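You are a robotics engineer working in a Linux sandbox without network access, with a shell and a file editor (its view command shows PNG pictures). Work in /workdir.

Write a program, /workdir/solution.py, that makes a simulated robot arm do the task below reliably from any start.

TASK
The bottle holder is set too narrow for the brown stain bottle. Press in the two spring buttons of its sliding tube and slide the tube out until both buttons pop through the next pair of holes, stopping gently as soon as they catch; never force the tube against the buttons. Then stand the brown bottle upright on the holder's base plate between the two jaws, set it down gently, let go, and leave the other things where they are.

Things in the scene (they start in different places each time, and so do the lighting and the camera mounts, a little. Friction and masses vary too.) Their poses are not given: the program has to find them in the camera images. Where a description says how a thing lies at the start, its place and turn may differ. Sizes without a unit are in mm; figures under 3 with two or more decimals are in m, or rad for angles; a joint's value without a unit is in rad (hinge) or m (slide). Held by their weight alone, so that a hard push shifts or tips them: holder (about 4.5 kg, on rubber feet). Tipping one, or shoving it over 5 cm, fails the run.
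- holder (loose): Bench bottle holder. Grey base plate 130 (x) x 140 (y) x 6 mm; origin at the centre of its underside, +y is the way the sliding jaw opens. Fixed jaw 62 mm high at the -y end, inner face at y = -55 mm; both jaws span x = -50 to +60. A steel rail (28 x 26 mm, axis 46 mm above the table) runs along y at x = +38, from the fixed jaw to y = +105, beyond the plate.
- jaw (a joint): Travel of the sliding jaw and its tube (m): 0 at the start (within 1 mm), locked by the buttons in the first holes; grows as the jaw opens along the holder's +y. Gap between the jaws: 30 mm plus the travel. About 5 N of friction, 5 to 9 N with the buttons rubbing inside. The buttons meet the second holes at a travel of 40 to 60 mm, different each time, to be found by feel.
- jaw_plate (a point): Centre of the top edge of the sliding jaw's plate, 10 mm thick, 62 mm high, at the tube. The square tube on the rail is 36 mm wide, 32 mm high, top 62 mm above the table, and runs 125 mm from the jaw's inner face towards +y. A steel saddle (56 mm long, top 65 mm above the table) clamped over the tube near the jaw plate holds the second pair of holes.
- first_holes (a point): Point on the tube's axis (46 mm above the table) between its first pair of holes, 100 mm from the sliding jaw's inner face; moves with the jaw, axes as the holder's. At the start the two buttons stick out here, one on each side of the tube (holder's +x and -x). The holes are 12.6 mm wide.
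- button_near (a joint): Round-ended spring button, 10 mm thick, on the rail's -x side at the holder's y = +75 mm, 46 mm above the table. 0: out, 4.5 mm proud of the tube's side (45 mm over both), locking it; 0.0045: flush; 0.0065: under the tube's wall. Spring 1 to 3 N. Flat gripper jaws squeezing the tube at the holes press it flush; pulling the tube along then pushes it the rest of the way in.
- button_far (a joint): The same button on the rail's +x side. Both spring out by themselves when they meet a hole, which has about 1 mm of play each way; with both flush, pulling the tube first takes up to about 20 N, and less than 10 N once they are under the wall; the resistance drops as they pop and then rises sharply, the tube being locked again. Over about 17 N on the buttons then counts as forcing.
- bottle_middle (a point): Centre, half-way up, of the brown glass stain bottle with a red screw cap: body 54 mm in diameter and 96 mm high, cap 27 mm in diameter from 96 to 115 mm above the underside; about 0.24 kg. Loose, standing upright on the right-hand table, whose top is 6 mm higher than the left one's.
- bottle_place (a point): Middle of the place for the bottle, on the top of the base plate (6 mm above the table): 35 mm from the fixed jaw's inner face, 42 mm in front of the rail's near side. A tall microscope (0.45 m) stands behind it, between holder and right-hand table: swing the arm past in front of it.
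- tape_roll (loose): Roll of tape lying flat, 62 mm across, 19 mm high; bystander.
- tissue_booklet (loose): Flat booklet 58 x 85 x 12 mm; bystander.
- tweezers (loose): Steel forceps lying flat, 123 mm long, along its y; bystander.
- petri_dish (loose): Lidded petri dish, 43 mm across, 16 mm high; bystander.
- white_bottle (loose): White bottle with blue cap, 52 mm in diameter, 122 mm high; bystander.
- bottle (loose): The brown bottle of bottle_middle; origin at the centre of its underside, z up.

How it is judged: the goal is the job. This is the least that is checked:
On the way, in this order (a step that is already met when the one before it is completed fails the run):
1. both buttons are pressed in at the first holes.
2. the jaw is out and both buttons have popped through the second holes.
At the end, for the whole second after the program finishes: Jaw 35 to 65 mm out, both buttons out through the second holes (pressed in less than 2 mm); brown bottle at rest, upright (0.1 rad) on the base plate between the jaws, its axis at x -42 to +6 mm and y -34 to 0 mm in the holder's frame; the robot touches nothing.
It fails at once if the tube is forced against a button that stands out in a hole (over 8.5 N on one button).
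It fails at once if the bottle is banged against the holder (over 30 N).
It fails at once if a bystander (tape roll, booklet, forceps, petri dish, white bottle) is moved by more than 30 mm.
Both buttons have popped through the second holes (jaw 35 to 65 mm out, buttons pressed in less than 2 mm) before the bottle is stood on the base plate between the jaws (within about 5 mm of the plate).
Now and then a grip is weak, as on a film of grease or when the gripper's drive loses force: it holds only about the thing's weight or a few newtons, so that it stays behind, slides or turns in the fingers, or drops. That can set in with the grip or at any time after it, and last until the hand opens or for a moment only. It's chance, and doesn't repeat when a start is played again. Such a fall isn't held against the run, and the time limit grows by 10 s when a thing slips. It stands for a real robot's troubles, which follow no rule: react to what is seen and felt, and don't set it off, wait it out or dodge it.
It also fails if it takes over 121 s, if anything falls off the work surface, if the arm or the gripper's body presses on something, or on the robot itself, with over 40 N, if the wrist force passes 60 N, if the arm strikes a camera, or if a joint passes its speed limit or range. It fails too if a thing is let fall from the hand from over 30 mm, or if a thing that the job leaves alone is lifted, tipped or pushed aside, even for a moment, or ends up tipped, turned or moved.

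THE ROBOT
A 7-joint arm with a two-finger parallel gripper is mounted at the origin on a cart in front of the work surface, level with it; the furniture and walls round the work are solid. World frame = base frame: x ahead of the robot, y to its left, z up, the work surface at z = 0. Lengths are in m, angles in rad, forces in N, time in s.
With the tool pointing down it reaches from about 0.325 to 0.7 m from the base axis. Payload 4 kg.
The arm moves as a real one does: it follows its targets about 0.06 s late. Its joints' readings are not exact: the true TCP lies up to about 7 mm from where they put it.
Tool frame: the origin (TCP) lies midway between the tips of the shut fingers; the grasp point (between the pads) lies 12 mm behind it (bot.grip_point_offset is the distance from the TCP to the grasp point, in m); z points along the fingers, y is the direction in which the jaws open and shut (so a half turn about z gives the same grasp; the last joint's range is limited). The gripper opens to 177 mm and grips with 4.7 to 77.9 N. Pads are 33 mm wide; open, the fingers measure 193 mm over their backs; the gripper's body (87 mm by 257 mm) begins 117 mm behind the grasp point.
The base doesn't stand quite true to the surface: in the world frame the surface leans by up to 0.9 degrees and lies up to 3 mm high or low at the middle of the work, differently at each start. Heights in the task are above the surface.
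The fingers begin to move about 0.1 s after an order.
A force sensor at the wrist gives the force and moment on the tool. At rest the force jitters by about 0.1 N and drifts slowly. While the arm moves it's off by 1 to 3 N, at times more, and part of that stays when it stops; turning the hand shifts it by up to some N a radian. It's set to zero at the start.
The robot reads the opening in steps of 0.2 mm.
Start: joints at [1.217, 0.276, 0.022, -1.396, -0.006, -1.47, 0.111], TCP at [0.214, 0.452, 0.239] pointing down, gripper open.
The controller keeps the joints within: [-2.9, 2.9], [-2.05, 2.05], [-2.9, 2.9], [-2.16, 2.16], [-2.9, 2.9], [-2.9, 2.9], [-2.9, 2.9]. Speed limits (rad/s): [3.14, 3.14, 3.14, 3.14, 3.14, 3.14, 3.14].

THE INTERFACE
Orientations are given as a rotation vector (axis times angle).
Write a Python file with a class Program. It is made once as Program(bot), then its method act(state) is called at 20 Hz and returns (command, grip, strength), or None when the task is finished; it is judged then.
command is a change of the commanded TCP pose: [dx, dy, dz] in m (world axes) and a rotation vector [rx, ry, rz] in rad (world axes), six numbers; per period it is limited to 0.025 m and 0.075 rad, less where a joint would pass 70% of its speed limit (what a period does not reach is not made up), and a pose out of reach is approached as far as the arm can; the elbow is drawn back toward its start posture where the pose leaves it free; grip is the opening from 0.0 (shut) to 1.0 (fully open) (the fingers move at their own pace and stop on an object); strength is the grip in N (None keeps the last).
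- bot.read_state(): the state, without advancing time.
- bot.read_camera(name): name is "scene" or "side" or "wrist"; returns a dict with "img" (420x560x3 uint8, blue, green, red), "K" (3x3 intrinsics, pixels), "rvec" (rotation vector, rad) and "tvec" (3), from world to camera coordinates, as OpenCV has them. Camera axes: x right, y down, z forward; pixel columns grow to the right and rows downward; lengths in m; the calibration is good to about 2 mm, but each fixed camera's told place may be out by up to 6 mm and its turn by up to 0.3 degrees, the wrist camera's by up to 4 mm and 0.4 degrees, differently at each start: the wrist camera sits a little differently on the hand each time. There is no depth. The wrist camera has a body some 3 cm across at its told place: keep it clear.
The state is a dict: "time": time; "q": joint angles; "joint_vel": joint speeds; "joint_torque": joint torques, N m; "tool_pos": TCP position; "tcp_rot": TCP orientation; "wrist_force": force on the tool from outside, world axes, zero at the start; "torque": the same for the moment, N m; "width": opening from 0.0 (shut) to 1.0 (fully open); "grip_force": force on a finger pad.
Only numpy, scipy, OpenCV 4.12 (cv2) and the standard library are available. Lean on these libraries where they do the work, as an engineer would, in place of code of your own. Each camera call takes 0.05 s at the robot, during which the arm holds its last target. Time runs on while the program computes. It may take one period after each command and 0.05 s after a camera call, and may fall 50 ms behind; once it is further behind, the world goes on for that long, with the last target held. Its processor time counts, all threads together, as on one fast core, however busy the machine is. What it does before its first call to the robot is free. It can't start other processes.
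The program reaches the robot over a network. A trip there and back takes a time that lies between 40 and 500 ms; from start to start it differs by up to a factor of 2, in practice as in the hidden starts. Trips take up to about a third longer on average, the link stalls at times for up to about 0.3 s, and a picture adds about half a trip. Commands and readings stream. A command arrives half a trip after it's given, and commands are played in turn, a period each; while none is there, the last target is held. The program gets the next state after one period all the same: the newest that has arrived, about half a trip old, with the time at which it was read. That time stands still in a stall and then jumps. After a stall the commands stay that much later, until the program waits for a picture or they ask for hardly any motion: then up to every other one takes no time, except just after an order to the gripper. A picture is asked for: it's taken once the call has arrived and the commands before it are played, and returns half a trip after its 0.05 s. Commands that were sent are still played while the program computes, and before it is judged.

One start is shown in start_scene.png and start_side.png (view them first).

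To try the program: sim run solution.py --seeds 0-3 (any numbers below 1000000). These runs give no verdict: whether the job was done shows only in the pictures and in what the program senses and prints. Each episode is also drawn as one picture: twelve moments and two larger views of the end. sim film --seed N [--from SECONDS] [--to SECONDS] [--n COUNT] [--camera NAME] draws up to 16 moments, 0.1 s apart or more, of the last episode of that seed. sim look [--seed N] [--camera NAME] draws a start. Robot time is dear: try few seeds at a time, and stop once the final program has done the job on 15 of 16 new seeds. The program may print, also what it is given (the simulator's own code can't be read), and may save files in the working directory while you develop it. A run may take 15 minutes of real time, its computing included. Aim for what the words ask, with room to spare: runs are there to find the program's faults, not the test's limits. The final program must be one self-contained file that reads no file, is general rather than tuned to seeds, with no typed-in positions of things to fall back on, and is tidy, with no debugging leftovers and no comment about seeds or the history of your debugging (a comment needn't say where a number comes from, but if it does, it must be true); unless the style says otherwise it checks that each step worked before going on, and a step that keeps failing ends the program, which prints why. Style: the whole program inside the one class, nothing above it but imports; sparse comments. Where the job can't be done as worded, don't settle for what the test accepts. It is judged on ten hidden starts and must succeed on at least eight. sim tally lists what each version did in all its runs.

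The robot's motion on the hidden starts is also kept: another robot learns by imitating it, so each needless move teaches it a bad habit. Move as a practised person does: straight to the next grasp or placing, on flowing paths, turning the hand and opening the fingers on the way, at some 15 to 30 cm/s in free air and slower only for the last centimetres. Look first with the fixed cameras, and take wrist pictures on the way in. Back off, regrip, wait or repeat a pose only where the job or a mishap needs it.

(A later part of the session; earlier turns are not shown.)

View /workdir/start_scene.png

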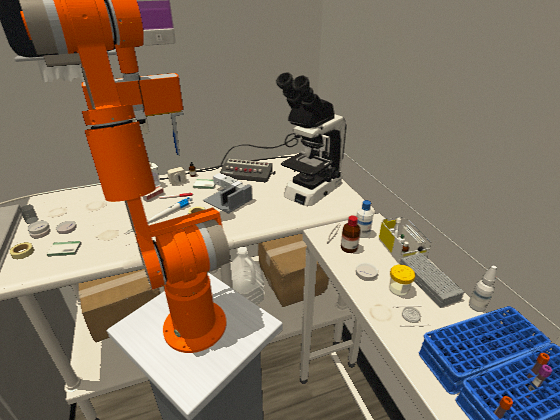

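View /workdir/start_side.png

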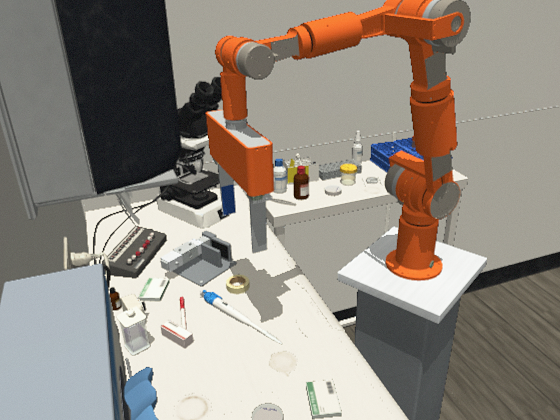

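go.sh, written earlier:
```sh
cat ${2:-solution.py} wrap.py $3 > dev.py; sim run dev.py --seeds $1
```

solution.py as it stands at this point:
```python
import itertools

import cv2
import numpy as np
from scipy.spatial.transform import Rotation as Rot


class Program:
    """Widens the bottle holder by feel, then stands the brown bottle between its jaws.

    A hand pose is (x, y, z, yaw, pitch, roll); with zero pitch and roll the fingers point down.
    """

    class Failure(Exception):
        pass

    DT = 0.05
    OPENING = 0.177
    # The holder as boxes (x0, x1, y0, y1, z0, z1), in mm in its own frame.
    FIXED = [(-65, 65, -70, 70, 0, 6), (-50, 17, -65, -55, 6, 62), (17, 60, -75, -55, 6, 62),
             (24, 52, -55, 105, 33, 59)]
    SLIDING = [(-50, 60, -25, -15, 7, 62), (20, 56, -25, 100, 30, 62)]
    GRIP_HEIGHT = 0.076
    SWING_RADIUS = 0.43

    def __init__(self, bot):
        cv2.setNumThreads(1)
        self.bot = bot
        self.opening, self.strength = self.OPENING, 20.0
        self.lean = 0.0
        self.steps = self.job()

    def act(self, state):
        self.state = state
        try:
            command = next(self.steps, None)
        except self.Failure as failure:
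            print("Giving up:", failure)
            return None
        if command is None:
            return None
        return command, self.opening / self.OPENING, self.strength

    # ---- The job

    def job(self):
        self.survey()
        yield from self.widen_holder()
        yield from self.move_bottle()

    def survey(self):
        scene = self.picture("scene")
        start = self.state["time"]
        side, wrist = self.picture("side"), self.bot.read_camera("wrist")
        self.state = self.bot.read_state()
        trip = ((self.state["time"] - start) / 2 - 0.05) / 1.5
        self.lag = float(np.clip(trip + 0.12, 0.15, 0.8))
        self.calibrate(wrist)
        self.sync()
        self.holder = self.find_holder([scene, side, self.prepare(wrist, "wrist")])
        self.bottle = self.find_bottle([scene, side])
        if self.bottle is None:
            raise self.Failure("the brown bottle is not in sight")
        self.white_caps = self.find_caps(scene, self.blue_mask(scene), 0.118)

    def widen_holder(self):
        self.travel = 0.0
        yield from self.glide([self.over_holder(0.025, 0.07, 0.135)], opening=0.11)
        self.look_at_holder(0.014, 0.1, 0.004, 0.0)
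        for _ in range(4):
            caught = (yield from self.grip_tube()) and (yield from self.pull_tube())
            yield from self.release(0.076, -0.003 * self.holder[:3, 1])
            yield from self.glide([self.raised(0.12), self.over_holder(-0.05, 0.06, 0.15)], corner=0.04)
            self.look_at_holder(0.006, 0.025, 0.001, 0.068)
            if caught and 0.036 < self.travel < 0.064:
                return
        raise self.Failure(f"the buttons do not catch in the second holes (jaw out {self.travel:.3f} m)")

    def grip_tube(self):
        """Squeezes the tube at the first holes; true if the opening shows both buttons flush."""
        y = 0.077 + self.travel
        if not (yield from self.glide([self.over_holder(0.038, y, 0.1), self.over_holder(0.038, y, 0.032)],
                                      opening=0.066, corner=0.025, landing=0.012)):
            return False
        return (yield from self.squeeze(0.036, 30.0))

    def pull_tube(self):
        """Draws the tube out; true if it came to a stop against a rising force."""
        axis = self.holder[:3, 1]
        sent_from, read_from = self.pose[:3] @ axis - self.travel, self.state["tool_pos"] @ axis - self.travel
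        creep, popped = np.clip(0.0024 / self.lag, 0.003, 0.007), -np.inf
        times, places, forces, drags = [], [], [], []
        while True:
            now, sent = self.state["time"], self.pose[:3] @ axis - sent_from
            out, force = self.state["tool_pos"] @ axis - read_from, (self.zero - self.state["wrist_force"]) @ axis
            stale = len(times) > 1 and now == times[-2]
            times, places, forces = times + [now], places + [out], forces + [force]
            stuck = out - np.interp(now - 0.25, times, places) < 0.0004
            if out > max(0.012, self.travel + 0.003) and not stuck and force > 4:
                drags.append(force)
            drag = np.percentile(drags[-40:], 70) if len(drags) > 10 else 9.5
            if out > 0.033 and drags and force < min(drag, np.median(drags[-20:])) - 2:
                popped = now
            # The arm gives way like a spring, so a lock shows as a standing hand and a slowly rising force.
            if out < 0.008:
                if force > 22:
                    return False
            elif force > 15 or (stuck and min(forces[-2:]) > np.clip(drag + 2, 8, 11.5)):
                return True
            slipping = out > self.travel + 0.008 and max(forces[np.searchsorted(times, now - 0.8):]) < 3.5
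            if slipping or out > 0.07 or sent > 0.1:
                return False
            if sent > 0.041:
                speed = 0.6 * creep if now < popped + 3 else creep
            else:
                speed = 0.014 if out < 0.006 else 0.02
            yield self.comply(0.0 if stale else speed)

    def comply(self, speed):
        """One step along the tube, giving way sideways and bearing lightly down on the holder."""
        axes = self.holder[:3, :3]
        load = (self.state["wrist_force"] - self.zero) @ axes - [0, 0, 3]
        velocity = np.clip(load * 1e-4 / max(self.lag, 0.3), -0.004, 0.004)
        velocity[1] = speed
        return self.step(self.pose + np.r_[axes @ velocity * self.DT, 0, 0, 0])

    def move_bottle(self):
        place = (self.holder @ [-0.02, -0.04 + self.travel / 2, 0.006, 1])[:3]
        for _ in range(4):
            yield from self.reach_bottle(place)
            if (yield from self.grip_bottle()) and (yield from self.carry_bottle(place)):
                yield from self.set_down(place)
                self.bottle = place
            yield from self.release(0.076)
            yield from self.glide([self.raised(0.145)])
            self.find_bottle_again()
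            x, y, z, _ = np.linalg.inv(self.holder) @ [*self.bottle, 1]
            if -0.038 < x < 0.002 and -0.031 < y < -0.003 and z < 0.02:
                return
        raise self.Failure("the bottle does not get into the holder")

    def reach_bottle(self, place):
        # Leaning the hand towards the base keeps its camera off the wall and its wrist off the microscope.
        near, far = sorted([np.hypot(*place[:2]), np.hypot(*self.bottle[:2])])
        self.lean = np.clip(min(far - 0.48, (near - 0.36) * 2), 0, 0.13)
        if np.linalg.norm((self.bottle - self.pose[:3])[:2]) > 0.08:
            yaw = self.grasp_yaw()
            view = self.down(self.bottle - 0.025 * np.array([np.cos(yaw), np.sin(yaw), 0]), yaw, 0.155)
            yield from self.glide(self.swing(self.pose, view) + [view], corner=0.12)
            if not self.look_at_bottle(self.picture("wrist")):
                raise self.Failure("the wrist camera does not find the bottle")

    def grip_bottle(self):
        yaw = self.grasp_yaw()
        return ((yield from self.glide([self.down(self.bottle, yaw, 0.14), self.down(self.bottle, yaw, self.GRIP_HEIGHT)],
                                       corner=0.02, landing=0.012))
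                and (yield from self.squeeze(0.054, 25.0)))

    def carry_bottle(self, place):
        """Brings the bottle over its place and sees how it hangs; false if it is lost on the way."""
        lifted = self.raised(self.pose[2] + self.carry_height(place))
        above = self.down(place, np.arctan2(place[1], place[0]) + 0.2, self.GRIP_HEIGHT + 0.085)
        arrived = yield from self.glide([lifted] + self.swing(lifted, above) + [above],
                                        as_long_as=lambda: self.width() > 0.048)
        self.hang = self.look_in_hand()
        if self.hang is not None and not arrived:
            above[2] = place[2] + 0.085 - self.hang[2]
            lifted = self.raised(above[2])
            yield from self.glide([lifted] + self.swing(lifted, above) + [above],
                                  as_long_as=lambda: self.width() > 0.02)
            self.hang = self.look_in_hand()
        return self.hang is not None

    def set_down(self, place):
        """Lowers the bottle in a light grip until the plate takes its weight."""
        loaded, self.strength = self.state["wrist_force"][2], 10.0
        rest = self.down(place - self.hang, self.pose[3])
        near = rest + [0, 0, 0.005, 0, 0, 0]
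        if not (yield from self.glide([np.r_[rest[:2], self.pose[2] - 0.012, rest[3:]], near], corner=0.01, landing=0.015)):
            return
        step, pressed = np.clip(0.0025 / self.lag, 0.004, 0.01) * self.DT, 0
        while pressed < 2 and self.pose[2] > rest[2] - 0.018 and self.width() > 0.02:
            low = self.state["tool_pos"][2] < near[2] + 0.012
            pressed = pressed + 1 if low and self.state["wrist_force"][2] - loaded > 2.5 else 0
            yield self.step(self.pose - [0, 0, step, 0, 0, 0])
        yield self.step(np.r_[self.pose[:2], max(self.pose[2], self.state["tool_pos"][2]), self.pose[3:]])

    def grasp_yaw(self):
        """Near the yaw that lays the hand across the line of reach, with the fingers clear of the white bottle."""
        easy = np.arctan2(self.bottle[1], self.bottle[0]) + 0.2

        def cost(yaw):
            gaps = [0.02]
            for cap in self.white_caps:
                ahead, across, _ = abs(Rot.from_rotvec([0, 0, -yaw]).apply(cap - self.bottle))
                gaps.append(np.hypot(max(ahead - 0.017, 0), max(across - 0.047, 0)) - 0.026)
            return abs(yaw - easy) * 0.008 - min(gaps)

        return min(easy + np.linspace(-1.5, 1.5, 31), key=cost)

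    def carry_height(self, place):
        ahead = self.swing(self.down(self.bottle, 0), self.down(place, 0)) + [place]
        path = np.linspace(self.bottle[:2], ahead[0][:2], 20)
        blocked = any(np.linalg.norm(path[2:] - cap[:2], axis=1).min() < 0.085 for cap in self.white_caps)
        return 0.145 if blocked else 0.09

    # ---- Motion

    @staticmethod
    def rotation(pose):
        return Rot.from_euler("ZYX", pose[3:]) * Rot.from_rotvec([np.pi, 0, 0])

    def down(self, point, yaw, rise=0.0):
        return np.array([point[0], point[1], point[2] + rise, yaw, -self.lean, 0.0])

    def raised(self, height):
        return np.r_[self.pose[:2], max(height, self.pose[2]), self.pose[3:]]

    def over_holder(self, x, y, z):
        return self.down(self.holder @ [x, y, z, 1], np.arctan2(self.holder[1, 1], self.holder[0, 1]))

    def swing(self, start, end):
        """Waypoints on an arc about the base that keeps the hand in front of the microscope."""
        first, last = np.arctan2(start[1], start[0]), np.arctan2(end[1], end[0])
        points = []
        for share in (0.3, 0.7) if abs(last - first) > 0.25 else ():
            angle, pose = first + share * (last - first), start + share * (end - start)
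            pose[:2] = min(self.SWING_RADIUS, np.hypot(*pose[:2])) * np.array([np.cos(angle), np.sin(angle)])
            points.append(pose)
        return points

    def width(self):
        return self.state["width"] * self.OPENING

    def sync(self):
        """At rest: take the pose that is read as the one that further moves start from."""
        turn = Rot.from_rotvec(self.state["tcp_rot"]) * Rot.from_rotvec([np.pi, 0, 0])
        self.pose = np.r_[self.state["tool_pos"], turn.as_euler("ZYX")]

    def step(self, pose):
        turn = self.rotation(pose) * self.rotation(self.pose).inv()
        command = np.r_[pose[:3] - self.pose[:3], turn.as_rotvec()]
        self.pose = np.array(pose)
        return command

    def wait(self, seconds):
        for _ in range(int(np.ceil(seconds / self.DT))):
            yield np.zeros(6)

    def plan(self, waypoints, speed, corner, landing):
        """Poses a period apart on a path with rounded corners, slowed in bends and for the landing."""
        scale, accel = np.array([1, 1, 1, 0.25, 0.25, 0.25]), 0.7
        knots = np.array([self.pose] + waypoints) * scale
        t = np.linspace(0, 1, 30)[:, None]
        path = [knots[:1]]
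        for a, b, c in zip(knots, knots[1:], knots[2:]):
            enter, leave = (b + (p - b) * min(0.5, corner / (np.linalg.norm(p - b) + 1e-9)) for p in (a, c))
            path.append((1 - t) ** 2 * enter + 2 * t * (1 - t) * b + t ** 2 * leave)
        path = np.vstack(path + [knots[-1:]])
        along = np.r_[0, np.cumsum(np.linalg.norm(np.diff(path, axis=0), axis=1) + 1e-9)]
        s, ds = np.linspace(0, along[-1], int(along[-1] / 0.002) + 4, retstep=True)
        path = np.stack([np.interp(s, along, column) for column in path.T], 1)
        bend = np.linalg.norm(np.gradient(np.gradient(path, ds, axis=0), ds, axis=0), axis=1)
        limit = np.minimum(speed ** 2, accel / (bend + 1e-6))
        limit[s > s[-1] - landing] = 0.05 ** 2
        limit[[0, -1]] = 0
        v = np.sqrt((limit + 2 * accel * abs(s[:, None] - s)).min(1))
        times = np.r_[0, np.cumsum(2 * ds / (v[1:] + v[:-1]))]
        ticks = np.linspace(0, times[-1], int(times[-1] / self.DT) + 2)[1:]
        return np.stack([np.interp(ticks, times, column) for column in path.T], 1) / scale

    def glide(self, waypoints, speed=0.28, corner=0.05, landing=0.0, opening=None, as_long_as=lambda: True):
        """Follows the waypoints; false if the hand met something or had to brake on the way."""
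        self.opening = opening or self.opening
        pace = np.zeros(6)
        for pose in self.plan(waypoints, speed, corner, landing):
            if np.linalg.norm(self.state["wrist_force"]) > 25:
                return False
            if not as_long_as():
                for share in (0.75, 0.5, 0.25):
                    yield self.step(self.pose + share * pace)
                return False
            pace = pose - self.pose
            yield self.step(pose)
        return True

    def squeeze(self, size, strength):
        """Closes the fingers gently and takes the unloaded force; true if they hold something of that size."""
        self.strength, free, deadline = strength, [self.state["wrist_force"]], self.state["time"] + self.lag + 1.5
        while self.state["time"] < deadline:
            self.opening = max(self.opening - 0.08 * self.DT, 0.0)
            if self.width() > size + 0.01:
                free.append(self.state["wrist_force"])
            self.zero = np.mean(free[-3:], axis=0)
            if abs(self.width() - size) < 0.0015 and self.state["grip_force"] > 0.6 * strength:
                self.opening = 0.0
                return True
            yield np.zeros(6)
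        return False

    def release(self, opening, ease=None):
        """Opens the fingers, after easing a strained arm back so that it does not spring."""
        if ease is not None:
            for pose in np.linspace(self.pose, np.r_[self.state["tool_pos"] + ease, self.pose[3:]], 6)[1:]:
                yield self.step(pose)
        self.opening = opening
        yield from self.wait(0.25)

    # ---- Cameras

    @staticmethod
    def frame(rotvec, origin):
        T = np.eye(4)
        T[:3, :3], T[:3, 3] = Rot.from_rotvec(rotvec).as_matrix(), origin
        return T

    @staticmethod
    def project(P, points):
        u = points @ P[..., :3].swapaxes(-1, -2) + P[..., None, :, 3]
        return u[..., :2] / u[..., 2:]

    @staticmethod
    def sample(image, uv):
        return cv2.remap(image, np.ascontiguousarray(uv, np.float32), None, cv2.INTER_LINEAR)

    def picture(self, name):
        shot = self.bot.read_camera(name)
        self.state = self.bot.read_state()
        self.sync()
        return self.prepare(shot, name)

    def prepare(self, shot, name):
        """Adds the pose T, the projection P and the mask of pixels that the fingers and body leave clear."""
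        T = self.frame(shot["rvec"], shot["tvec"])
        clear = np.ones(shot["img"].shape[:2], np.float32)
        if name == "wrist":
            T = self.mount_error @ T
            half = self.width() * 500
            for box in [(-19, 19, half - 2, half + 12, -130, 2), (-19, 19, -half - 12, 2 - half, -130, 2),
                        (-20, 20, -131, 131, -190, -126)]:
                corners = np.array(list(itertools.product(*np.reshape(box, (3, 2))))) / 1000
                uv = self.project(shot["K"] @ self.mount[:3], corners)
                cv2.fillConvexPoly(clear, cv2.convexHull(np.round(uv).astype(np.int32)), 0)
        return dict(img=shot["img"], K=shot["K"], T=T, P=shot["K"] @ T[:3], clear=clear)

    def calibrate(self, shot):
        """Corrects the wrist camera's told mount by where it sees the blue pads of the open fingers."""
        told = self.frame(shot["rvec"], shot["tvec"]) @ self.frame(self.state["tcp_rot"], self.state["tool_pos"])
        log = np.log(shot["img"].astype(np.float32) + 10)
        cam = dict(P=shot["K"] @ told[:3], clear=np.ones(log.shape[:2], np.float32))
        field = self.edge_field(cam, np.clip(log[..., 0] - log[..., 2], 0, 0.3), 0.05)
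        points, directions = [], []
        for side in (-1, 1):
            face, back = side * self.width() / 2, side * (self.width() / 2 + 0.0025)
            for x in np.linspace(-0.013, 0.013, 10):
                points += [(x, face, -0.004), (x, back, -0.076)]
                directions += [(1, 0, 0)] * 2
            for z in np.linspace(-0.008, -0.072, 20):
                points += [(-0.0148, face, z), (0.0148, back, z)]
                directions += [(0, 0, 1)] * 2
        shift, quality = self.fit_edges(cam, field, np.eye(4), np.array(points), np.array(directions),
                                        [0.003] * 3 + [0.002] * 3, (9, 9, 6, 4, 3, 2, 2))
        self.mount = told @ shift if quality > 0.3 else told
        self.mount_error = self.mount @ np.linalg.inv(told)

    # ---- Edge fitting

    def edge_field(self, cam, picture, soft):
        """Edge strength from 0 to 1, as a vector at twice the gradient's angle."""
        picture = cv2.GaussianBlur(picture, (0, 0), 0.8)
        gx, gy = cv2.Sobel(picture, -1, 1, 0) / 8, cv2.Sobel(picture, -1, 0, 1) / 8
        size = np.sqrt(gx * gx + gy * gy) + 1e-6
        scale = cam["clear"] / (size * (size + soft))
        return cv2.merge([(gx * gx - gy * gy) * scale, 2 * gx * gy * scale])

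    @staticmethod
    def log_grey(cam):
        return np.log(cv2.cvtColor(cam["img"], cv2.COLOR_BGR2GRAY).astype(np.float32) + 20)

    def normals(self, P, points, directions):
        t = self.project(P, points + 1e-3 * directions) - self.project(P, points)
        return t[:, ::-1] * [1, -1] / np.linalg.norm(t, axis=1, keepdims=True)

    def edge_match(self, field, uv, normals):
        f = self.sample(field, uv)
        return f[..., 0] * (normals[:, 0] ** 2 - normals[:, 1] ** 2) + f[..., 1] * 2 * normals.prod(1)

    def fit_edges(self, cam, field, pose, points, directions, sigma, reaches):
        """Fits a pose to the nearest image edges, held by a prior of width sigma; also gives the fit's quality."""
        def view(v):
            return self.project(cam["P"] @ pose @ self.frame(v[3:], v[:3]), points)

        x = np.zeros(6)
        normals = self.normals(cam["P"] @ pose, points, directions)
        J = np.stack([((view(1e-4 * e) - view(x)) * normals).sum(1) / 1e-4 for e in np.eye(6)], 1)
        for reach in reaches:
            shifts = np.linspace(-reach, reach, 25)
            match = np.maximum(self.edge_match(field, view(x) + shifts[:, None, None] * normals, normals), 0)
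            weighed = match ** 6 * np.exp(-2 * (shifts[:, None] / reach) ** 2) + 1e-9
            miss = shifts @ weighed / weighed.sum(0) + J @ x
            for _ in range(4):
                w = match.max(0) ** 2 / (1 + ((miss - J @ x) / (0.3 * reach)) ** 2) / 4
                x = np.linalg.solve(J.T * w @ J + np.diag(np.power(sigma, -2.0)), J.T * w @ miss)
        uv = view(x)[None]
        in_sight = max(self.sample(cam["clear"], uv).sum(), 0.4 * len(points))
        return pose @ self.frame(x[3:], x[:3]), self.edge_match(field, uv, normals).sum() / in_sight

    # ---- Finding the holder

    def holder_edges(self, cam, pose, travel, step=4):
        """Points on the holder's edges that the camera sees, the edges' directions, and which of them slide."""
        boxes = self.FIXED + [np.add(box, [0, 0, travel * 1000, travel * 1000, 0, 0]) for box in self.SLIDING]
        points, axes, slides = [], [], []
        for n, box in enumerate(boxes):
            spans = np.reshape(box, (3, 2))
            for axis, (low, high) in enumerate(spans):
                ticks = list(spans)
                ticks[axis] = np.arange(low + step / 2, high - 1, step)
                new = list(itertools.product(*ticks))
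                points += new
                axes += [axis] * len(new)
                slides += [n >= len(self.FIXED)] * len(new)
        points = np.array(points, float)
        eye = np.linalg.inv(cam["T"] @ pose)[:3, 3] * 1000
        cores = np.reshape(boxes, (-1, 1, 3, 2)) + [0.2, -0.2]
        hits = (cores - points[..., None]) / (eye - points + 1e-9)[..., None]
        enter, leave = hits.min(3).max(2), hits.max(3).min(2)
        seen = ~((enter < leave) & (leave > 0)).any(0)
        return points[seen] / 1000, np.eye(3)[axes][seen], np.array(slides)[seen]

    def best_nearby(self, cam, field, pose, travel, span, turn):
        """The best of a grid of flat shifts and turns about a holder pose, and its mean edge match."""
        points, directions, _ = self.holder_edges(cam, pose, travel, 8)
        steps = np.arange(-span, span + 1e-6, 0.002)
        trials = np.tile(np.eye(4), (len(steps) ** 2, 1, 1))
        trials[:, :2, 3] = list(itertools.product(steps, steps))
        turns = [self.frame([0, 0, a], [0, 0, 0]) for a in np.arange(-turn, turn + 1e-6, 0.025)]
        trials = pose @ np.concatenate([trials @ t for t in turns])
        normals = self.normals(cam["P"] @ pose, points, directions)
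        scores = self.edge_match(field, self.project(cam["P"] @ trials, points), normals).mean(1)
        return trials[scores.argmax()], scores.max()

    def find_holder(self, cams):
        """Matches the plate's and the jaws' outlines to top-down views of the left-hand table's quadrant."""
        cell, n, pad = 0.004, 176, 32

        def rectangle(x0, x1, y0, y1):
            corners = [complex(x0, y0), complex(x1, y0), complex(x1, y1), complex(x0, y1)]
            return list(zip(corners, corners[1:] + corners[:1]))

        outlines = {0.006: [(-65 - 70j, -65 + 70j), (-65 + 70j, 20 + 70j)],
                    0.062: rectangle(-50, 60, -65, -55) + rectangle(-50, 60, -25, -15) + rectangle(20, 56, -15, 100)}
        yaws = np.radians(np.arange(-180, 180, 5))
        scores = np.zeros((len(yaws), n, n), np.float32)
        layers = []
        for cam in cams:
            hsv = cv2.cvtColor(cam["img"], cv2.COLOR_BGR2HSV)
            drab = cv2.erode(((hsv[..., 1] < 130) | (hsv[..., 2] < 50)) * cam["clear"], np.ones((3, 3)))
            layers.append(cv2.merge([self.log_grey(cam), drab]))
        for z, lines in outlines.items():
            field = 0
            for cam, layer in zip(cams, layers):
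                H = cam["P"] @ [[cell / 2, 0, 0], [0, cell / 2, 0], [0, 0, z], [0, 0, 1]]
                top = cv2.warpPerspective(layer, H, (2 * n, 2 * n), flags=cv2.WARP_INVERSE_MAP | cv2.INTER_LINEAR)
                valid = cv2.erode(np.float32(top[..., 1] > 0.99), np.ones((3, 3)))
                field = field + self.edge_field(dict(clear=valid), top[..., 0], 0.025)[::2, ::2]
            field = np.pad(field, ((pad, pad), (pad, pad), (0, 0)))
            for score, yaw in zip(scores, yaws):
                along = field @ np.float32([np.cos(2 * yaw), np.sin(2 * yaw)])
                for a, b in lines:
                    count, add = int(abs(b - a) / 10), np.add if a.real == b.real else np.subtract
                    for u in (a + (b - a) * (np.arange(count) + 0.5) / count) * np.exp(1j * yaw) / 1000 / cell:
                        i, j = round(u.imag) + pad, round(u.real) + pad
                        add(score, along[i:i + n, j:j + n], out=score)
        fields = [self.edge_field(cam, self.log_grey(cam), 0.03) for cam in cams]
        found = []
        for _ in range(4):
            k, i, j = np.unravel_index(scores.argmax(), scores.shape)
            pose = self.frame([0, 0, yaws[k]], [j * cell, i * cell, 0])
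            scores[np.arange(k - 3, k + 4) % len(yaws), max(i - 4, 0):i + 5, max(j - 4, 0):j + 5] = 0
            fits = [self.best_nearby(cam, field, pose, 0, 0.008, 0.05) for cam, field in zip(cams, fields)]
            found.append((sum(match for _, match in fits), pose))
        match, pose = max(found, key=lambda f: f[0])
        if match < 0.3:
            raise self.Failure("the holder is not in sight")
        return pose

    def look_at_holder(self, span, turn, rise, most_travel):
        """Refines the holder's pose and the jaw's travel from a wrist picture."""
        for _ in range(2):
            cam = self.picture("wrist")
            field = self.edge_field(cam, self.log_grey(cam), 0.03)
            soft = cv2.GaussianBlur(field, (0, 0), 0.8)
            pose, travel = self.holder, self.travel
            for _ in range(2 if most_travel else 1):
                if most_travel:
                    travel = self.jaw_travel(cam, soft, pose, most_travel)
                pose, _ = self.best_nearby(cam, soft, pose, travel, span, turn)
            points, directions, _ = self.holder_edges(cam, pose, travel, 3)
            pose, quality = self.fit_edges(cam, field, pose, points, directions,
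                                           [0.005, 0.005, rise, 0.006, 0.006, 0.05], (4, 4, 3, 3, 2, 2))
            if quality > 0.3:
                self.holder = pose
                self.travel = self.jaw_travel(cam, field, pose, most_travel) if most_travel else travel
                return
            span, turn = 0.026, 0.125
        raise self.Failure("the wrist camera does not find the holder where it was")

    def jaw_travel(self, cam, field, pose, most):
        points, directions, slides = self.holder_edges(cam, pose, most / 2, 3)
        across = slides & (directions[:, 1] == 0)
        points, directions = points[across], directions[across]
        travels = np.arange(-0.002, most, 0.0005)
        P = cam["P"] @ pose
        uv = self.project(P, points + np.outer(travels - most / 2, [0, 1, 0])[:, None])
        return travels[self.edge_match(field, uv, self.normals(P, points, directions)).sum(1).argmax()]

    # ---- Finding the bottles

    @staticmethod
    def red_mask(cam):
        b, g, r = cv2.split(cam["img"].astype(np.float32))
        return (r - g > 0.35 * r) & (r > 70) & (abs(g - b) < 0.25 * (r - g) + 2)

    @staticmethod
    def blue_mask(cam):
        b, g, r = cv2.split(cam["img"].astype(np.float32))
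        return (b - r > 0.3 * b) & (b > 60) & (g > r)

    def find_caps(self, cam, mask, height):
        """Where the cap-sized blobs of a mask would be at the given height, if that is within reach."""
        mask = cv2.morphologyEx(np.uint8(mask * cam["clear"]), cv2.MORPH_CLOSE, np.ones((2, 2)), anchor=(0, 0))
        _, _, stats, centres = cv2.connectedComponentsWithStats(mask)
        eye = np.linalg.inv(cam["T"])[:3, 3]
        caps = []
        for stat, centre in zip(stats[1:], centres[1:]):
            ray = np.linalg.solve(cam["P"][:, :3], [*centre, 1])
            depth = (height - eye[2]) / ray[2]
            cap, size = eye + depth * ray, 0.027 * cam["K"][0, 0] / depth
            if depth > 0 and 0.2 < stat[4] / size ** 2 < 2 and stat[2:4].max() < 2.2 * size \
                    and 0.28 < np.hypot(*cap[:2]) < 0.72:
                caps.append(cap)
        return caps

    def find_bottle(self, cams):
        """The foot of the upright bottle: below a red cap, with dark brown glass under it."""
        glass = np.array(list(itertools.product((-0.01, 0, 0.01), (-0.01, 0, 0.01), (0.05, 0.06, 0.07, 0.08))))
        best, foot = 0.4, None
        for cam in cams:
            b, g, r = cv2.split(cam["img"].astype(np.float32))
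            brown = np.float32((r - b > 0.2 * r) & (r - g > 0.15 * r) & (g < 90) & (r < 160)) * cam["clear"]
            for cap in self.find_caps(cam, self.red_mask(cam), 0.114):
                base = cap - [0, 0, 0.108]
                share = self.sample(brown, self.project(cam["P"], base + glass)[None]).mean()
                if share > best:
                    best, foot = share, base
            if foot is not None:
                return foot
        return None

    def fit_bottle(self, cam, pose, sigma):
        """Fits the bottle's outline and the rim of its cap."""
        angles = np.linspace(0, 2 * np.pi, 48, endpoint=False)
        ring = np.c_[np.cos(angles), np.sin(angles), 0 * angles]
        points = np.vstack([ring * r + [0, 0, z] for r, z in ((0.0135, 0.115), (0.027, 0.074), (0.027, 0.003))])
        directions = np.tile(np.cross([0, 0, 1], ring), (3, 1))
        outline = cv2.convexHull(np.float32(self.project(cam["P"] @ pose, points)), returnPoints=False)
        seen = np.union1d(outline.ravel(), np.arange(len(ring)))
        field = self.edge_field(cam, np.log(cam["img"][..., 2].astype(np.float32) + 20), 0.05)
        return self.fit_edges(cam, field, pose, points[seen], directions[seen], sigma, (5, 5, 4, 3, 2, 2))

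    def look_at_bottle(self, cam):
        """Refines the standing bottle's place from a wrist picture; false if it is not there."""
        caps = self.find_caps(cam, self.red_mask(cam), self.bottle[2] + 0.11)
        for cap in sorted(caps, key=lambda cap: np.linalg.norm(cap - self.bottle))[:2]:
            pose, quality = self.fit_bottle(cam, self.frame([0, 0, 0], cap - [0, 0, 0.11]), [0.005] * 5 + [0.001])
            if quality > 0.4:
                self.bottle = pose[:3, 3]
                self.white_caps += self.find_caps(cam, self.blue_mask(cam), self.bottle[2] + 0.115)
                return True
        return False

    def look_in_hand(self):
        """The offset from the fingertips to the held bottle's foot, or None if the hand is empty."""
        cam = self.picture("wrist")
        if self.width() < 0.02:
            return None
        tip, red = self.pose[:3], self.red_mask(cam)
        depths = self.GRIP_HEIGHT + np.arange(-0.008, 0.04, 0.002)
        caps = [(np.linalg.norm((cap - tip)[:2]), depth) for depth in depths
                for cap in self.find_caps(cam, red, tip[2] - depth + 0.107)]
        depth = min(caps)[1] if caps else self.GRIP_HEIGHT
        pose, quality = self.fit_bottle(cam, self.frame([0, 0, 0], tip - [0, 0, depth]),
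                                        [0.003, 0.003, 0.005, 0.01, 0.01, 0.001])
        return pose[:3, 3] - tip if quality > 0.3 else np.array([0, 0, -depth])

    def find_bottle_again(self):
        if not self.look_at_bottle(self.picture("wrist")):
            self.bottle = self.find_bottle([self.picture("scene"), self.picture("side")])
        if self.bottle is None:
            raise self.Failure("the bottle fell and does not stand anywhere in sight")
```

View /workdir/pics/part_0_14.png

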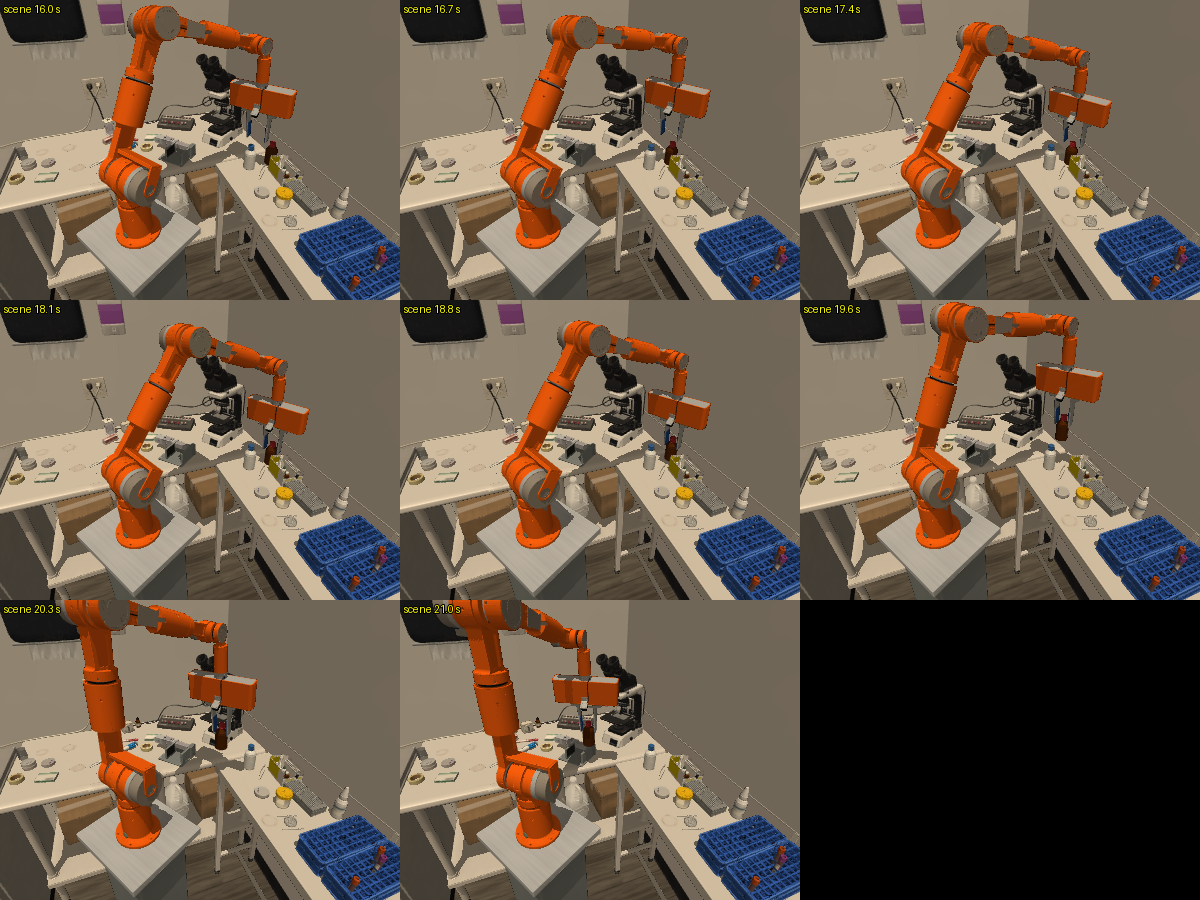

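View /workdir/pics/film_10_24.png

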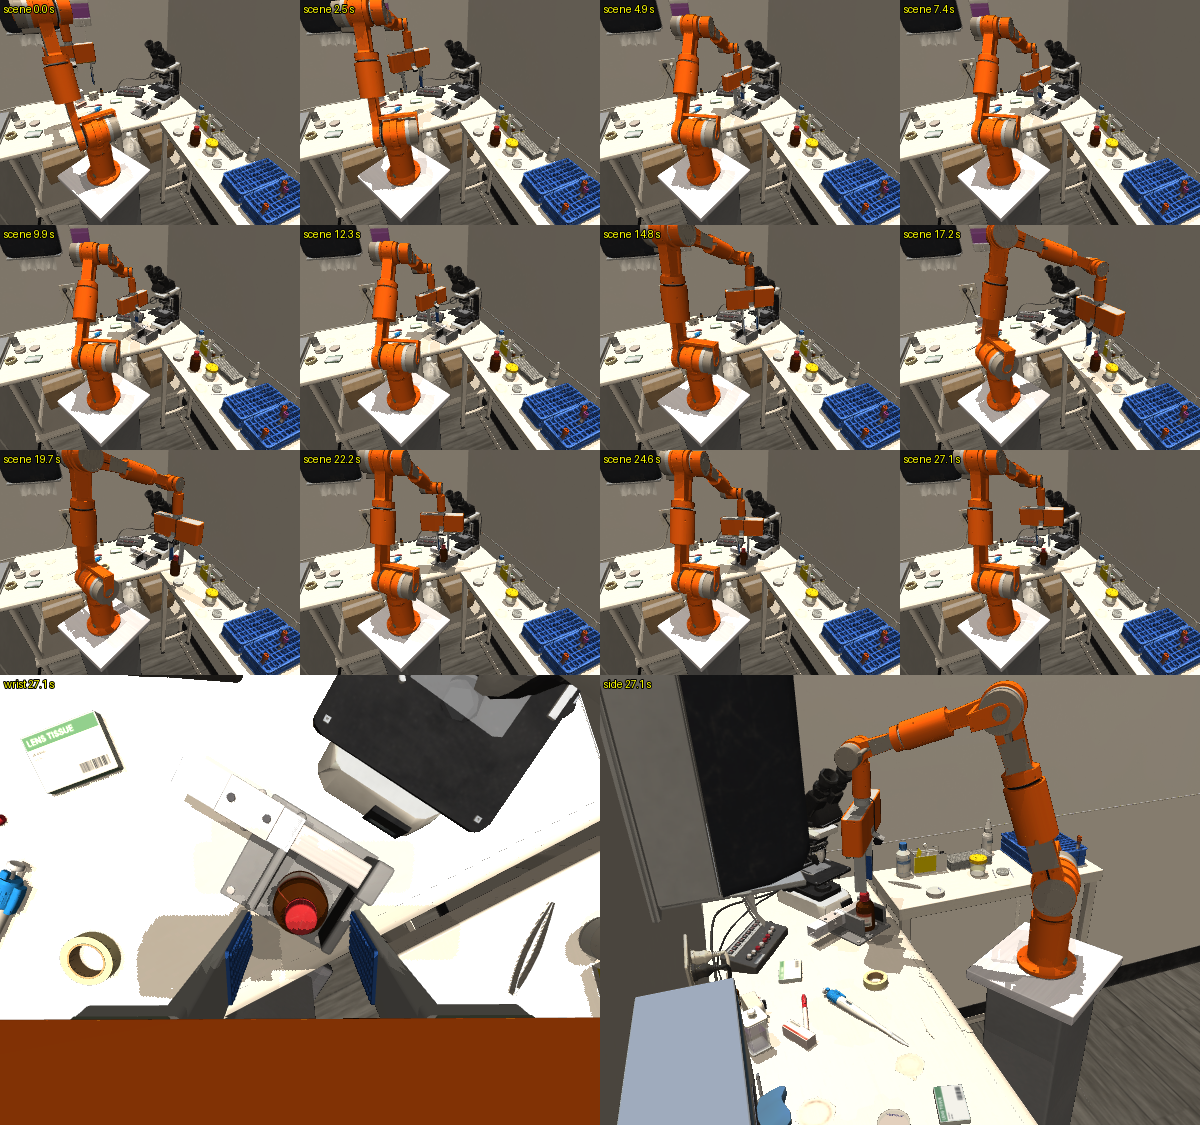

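```bash
cd /workdir; cat > clr.py <<'E'
import pickle,glob,numpy as np,itertools
from scipy.spatial.transform import Rotation as R
def seg(P,a,b,r):
    a,b=np.array(a),np.array(b); t=np.clip((P-a)@(b-a)/((b-a)@(b-a)),0,1); return np.linalg.norm(P-a-t[...,None]*(b-a),axis=-1)-r
def box(P,lo,hi): return np.linalg.norm(np.maximum(np.maximum(lo-P,P-hi),0),axis=-1)
def mic(P): return np.min([seg(P,(.588,.199,.445),(.66,.199,.37),.024),seg(P,(.588,.135,.445),(.66,.135,.37),.024),box(P,np.array([.64,.11,.25]),np.array([.85,.225,.38])),box(P,np.array([.615,.09,0]),np.array([.85,.245,.145]))],0)
wall=lambda P:0.732-P[...,0]*.867+P[...,1]*.498
body=np.array(list(itertools.product((-.022,.022),np.linspace(-.129,.129,14),(-.129,-.18,-.23))))
col=np.array([(0,0,-z) for z in np.linspace(.23,.42,8)])
for f in sorted(glob.glob('logs/*')):
    d=pickle.load(open(f,'rb')); L=d['L']; p=np.array([l[1]['tool_pos'] for l in L]); Rm=R.from_rotvec([l[1]['tcp_rot'] for l in L]).as_matrix(); t=np.array([l[1]['time'] for l in L])
    W=lambda X:np.einsum('nij,kj->nki',Rm,X)+p[:,None]
    cam=W(np.array([[.0835,-.003,-.223]])); m=lambda D:f'{D.min()*1e3:.0f}@{t[D.min(1).argmin()]:.0f}'
    F=np.array([l[1]['wrist_force'] for l in L]); ph=np.array([l[0] for l in L]); Fh=F@d['holder'][:3,:3]
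    def win(k):
        i=np.nonzero(np.char.find(ph,k)>=0)[0]; return slice(i[0],i[-1]+15) if len(i) else slice(0,1)
    w=win('pull'); fy=-Fh[w,1]; rel=[i for i in range(1,len(ph)) if ph[i].startswith('widen_holder/release') and 'pull' in ph[i-1]]
    print(f,'cam-mic',m(mic(cam)-.015),'cam-wall',m(wall(cam)-.015),'body-mic',m(mic(W(body))),'body-wall',m(wall(W(body))),'col',m(mic(W(col))-.04),
      '| break %.1f'%fy.max(),'catch',[round(float(-Fh[i-3:i+20,1].min()),1) for i in rel],'set %.1f'%F[win('set_down'),2].max(),'q4 %.2f'%min(l[1]['q'][3] for l in L),'lag %.2f'%d['lag'])
E
python3 clr.py
```

```text
logs/373_249.pkl cam-mic 93@22 cam-wall 113@19 body-mic 92@16 body-wall 129@19 col 143@22 | break 13.5 catch [9.8] set 19.1 q4 -1.98 lag 0.39
logs/393_246.pkl cam-mic 78@19 cam-wall 136@17 body-mic 78@14 body-wall 135@17 col 125@20 | break 13.6 catch [12.1] set 19.2 q4 -1.92 lag 0.40
logs/420_226.pkl cam-mic 87@21 cam-wall 13@17 body-mic 68@14 body-wall 10@17 col 119@5 | break 14.2 catch [9.4] set 22.1 q4 -1.96 lag 0.36
logs/452_238.pkl cam-mic 76@28 cam-wall 136@25 body-mic 27@5 body-wall 147@25 col 75@5 | break 14.4 catch [10.1, 13.0] set 17.7 q4 -1.79 lag 0.30
logs/483_291.pkl cam-mic 70@25 cam-wall 143@21 body-mic 32@26 body-wall 182@21 col 89@26 | break 14.8 catch [10.4] set 13.6 q4 -1.83 lag 0.45
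logs/507_267.pkl cam-mic 68@21 cam-wall 172@18 body-mic 29@22 body-wall 155@18 col 60@22 | break 13.2 catch [9.9] set 14.9 q4 -1.81 lag 0.41
```

```bash
cd /workdir; cat > v6.py <<'E'
import pickle,cv2,numpy as np,vis
np.set_printoptions(precision=3,suppress=True)
p=vis.Program()
d=pickle.load(open('data/p476_328.pkl','rb'))
def P(k): c=d['pics'][k][1]; return c['K']@p.frame(c['rvec'],c['tvec'])[:3]
a=d['pics'][11][1]['img'].copy(); b=d['pics'][10][1]['img'].copy()
c=d['pics'][10][1]; eye=np.linalg.inv(p.frame(c['rvec'],c['tvec']))[:3,3]
for u,col in (((189,168),(0,255,0)),((105,194),(0,0,255))):
  cv2.circle(b,u,2,col,-1); ray=np.linalg.solve(P(10)[:,:3],[*u,1])
  for s in np.arange(.6,1.6,.1):
    X=eye+s*ray; v=p.project(P(11),X[None])[0]; print(round(s,1),X,v); cv2.circle(a,tuple(v.astype(int)),2,col,-1)
cv2.imwrite('m.png',cv2.resize(np.hstack([a,b]),None,fx=1.6,fy=1.6))
E
python3 v6.py
```

View /workdir/m.png

```text
0.6 [-0.06   0.818  0.609] [-57.336  20.445]
0.7 [0.013 0.76  0.569] [-11.451  35.774]
0.8 [0.087 0.702 0.528] [31.059 49.976]
0.9 [0.16  0.644 0.488] [70.553 63.17 ]
1.0 [0.233 0.585 0.447] [107.341  75.46 ]
1.1 [0.306 0.527 0.407] [141.692  86.936]
1.2 [0.38  0.469 0.366] [173.84   97.676]
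1.3 [0.453 0.411 0.326] [203.991 107.749]
1.4 [0.526 0.353 0.286] [232.325 117.215]
1.5 [0.599 0.295 0.245] [259.002 126.127]
0.6 [0.003 0.893 0.579] [-33.044  26.566]
0.7 [0.087 0.848 0.534] [10.903 41.029]
0.8 [0.171 0.802 0.489] [50.769 54.149]
0.9 [0.255 0.756 0.443] [87.098 66.104]
1.0 [0.338 0.711 0.398] [120.339  77.044]
1.1 [0.422 0.665 0.352] [150.872  87.092]
1.2 [0.506 0.62  0.307] [179.013  96.353]
1.3 [0.59  0.574 0.262] [205.033 104.916]
1.4 [0.674 0.529 0.216] [229.163 112.857]
1.5 [0.757 0.483 0.171] [251.603 120.242]
```

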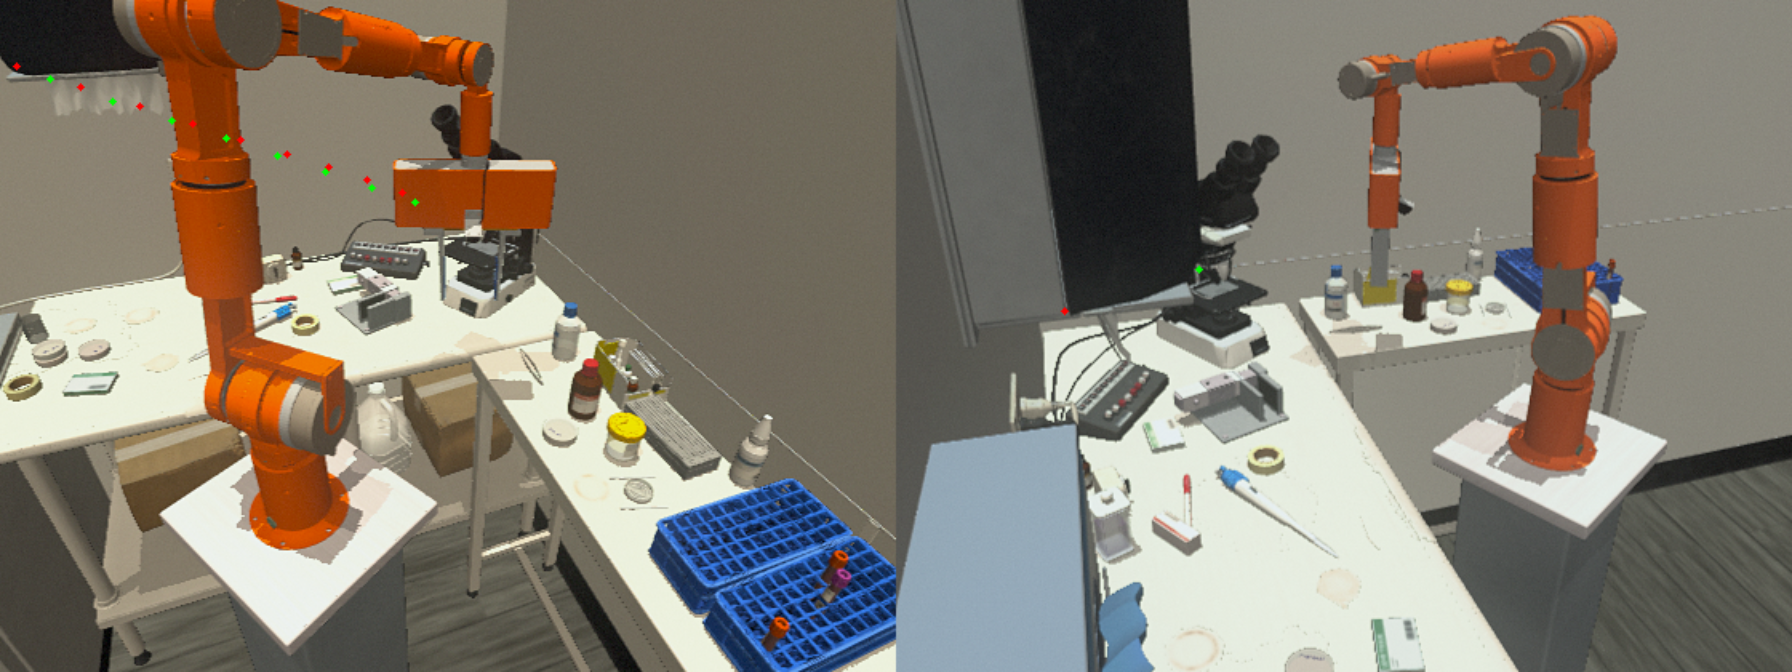

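```bash
cd /workdir; cat > ed.py <<'E'
s=open('solution.py').read()
def rep(a,b):
    global s
    assert s.count(a)>=1,a
    s=s.replace(a,b)
def cut(a,b,new):
    global s
    i=s.index(a); j=s.index(b,i) if b else len(s); s=s[:i]+new+s[j:]
def save(): open('solution.py','w').write(s)
E
python3 - <<'E'
from ed import *
rep('''        self.travel = 0.0
        yield from self.glide([self.over''','''        # A holder that stands to the right is near the microscope: lean the hand the other way.
        x, y = (self.holder @ [0.038, 0.075, 0, 1])[:2]
        self.lean, self.travel = -np.clip(1.2 * (0.58 - np.arctan2(y, x)), 0, 0.2), 0.0
        yield from self.glide([self.over''')
rep('np.clip(min(far - 0.48, (near - 0.36) * 2), 0, 0.13)','np.clip(min(far - 0.48, (near - 0.35) * 2.3), 0, 0.18)')
rep('-0.003 * self.holder[:3, 1])','self.holder[:3, :3] @ [0, -0.003, 0.0015])')
rep('0.036 < self.travel < 0.064','self.travel > 0.036')
rep('''            elif force > 15 or (stuck and min(forces[-2:]) > np.clip(drag + 2, 8, 11.5)):
''','''            elif force > 15 or (stuck and min(forces[-2:]) > np.clip(drag + 2, 8, 11.5)):
                self.travel = out - 0.001
''')
rep('''        return travels[self.edge_match(field, uv, self.normals(P, points, directions)).sum(1).argmax()]''',
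'''        match = self.edge_match(field, uv, self.normals(P, points, directions)).sum(1)
        return travels[np.argmax(match * (1 + 0.6 * np.exp(-((travels - self.travel) / 0.004) ** 2)))]''')
rep('''    def jaw_travel(self, cam, field, pose, most):
''','''    def jaw_travel(self, cam, field, pose, most):
        """The travel that best fits the picture, favouring the one that was felt."""
''')
rep('-0.04 + self.travel / 2, 0.006','np.interp(self.travel, [0.04, 0.06], [-0.02, -0.013]), 0.006')
rep('self.state["wrist_force"][2], 10.0','self.state["wrist_force"][2], 6.0')
rep('rest + [0, 0, 0.005, 0, 0, 0]','rest + [0, 0, 0.006, 0, 0, 0]')
rep('np.clip(0.0025 / self.lag, 0.004, 0.01)','np.clip(0.0022 / self.lag, 0.004, 0.01)')
rep('max(self.pose[2], self.state["tool_pos"][2])','self.state["tool_pos"][2] + 0.0015')
save()
E
rm logs/*; sh go.sh 100-107 > out.txt; grep -v 'fit t' out.txt | grep -v -E 'release|/glide|drawn'; python3 clr.py
```

```text
seed 100: ran (24.78 s, 0.23 s of it while the program computed)
  peaks (forces smoothed over 0.04 s; joint_speed as a share of its limit): {'wrist_N': 17.0, 'joint_speed': 0.25}
  printed:
    2.5 widen_holder/grip_tube w=110.0 trav=0.0
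    4.7 widen_holder/pull_tube w=35.6 trav=0.0
    11.5 move_bottle/reach_bottle w=76.0 trav=49.0
    14.6 move_bottle/grip_bottle w=76.0 trav=49.0
    16.7 move_bottle/carry_bottle w=53.4 trav=49.0
    19.5 move_bottle/set_down w=53.4 trav=49.0
    22.9  w=76.0 trav=49.0
    log 344_333 lag 0.36
seed 101: ran (25.4 s, 0.26 s of it while the program computed)
  peaks (forces smoothed over 0.04 s; joint_speed as a share of its limit): {'wrist_N': 16.41, 'joint_speed': 0.3}
  printed:
    2.8 widen_holder/grip_tube w=110.0 trav=0.0
    5.2 widen_holder/pull_tube w=35.8 trav=0.0
    12.3 move_bottle/reach_bottle w=76.0 trav=43.5
    15.5 move_bottle/grip_bottle w=76.0 trav=43.5
    17.6 move_bottle/carry_bottle w=53.4 trav=43.5
    20.2 move_bottle/set_down w=53.4 trav=43.5
    23.5  w=76.0 trav=43.5
    log 399_281 lag 0.38
seed 102: ran (30.12 s, 0.19 s of it while the program computed)
  peaks (forces smoothed over 0.04 s; joint_speed as a share of its limit): {'wrist_N': 17.84, 'joint_speed': 0.25}
  printed:
    3.5 widen_holder/grip_tube w=110.0 trav=0.0
    6.0 widen_holder/pull_tube w=35.8 trav=0.0
    15.0 move_bottle/reach_bottle w=76.0 trav=51.0
    18.5 move_bottle/grip_bottle w=76.0 trav=51.0
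    21.0 move_bottle/carry_bottle w=53.4 trav=51.0
    23.8 move_bottle/set_down w=53.4 trav=51.0
    28.0  w=76.0 trav=51.0
    log 469_200 lag 0.48
seed 103: ran (28.77 s, 0.29 s of it while the program computed)
  peaks (forces smoothed over 0.04 s; joint_speed as a share of its limit): {'wrist_N': 15.21, 'joint_speed': 0.34}
  printed:
    2.9 widen_holder/grip_tube w=110.0 trav=0.0
    5.2 widen_holder/pull_tube w=35.6 trav=0.0
    14.6 move_bottle/reach_bottle w=76.0 trav=59.0
    18.1 move_bottle/grip_bottle w=76.0 trav=59.0
    20.8 move_bottle/carry_bottle w=53.4 trav=59.0
    23.7 move_bottle/set_down w=53.4 trav=59.0
    26.8  w=76.0 trav=59.0
    log 383_306 lag 0.4
seed 104: ran (25.26 s, 0.23 s of it while the program computed)
  peaks (forces smoothed over 0.04 s; joint_speed as a share of its limit): {'wrist_N': 18.46, 'joint_speed': 0.23}
  printed:
    2.7 widen_holder/grip_tube w=110.0 trav=0.0
    5.0 widen_holder/pull_tube w=35.6 trav=0.0
    11.8 move_bottle/reach_bottle w=76.0 trav=46.0
    14.8 move_bottle/grip_bottle w=76.0 trav=46.0
    17.0 move_bottle/carry_bottle w=53.4 trav=46.0
    19.5 move_bottle/set_down w=53.4 trav=46.0
    23.3  w=76.0 trav=46.0
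    log 413_356 lag 0.37
seed 105: ran (27.92 s, 0.19 s of it while the program computed)
  peaks (forces smoothed over 0.04 s; joint_speed as a share of its limit): {'wrist_N': 16.51, 'joint_speed': 0.3}
  printed:
    2.7 widen_holder/grip_tube w=110.0 trav=0.0
    4.9 widen_holder/pull_tube w=35.6 trav=0.0
    14.3 move_bottle/reach_bottle w=76.0 trav=57.5
    17.5 move_bottle/grip_bottle w=76.0 trav=57.5
    19.6 move_bottle/carry_bottle w=53.4 trav=57.5
    22.5 move_bottle/set_down w=53.4 trav=57.5
    26.1  w=76.0 trav=57.5
    log 371_308 lag 0.38
seed 106: ran (27.77 s, 0.24 s of it while the program computed)
  peaks (forces smoothed over 0.04 s; joint_speed as a share of its limit): {'wrist_N': 17.01, 'joint_speed': 0.28}
  printed:
    3.1 widen_holder/grip_tube w=110.0 trav=0.0
    5.4 widen_holder/pull_tube w=35.8 trav=0.0
    14.8 move_bottle/reach_bottle w=76.0 trav=58.5
    18.1 move_bottle/grip_bottle w=76.0 trav=58.5
    20.4 move_bottle/carry_bottle w=53.4 trav=58.5
    23.0 move_bottle/set_down w=53.4 trav=58.5
    25.9  w=76.0 trav=58.5
    log 439_225 lag 0.41
seed 107: ran (27.05 s, 0.21 s of it while the program computed)
  peaks (forces smoothed over 0.04 s; joint_speed as a share of its limit): {'wrist_N': 15.19, 'joint_speed': 0.31}
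  printed:
    2.8 widen_holder/grip_tube w=110.0 trav=0.0
    5.0 widen_holder/pull_tube w=35.6 trav=0.0
    13.8 move_bottle/reach_bottle w=76.0 trav=59.5
    17.1 move_bottle/grip_bottle w=76.0 trav=59.5
    19.2 move_bottle/carry_bottle w=53.4 trav=59.5
    21.9 move_bottle/set_down w=53.4 trav=59.5
    25.3  w=76.0 trav=59.5
    log 474_365 lag 0.34
8 run
logs/344_333.pkl cam-mic 79@18 cam-wall 164@16 body-mic 99@13 body-wall 167@16 col 128@18 | break 12.7 catch [9.8] set 1.5 q4 -1.86 lag 0.36
logs/371_308.pkl cam-mic 97@22 cam-wall 166@20 body-mic 67@16 body-wall 53@19 col 129@16 | break 14.5 catch [10.9] set 10.8 q4 -1.90 lag 0.38
logs/383_306.pkl cam-mic 104@23 cam-wall 177@20 body-mic 99@24 body-wall 222@20 col 147@23 | break 13.5 catch [10.0] set 11.4 q4 -1.90 lag 0.40
logs/399_281.pkl cam-mic 85@15 cam-wall 107@17 body-mic 75@19 body-wall 94@17 col 132@15 | break 13.7 catch [11.3] set 0.6 q4 -1.93 lag 0.38
logs/413_356.pkl cam-mic 74@18 cam-wall 195@16 body-mic 85@19 body-wall 181@16 col 123@18 | break 14.0 catch [10.0] set 13.4 q4 -1.79 lag 0.37
logs/439_225.pkl cam-mic 79@23 cam-wall 105@19 body-mic 41@5 body-wall 132@19 col 96@5 | break 16.3 catch [10.4] set 15.2 q4 -1.86 lag 0.41
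logs/469_200.pkl cam-mic 56@24 cam-wall 148@20 body-mic 17@7 body-wall 197@20 col 64@4 | break 15.1 catch [9.9] set 13.8 q4 -1.75 lag 0.48
logs/474_365.pkl cam-mic 89@21 cam-wall 202@18 body-mic 51@22 body-wall 198@18 col 122@22 | break 13.1 catch [9.2] set 11.6 q4 -1.85 lag 0.34
```

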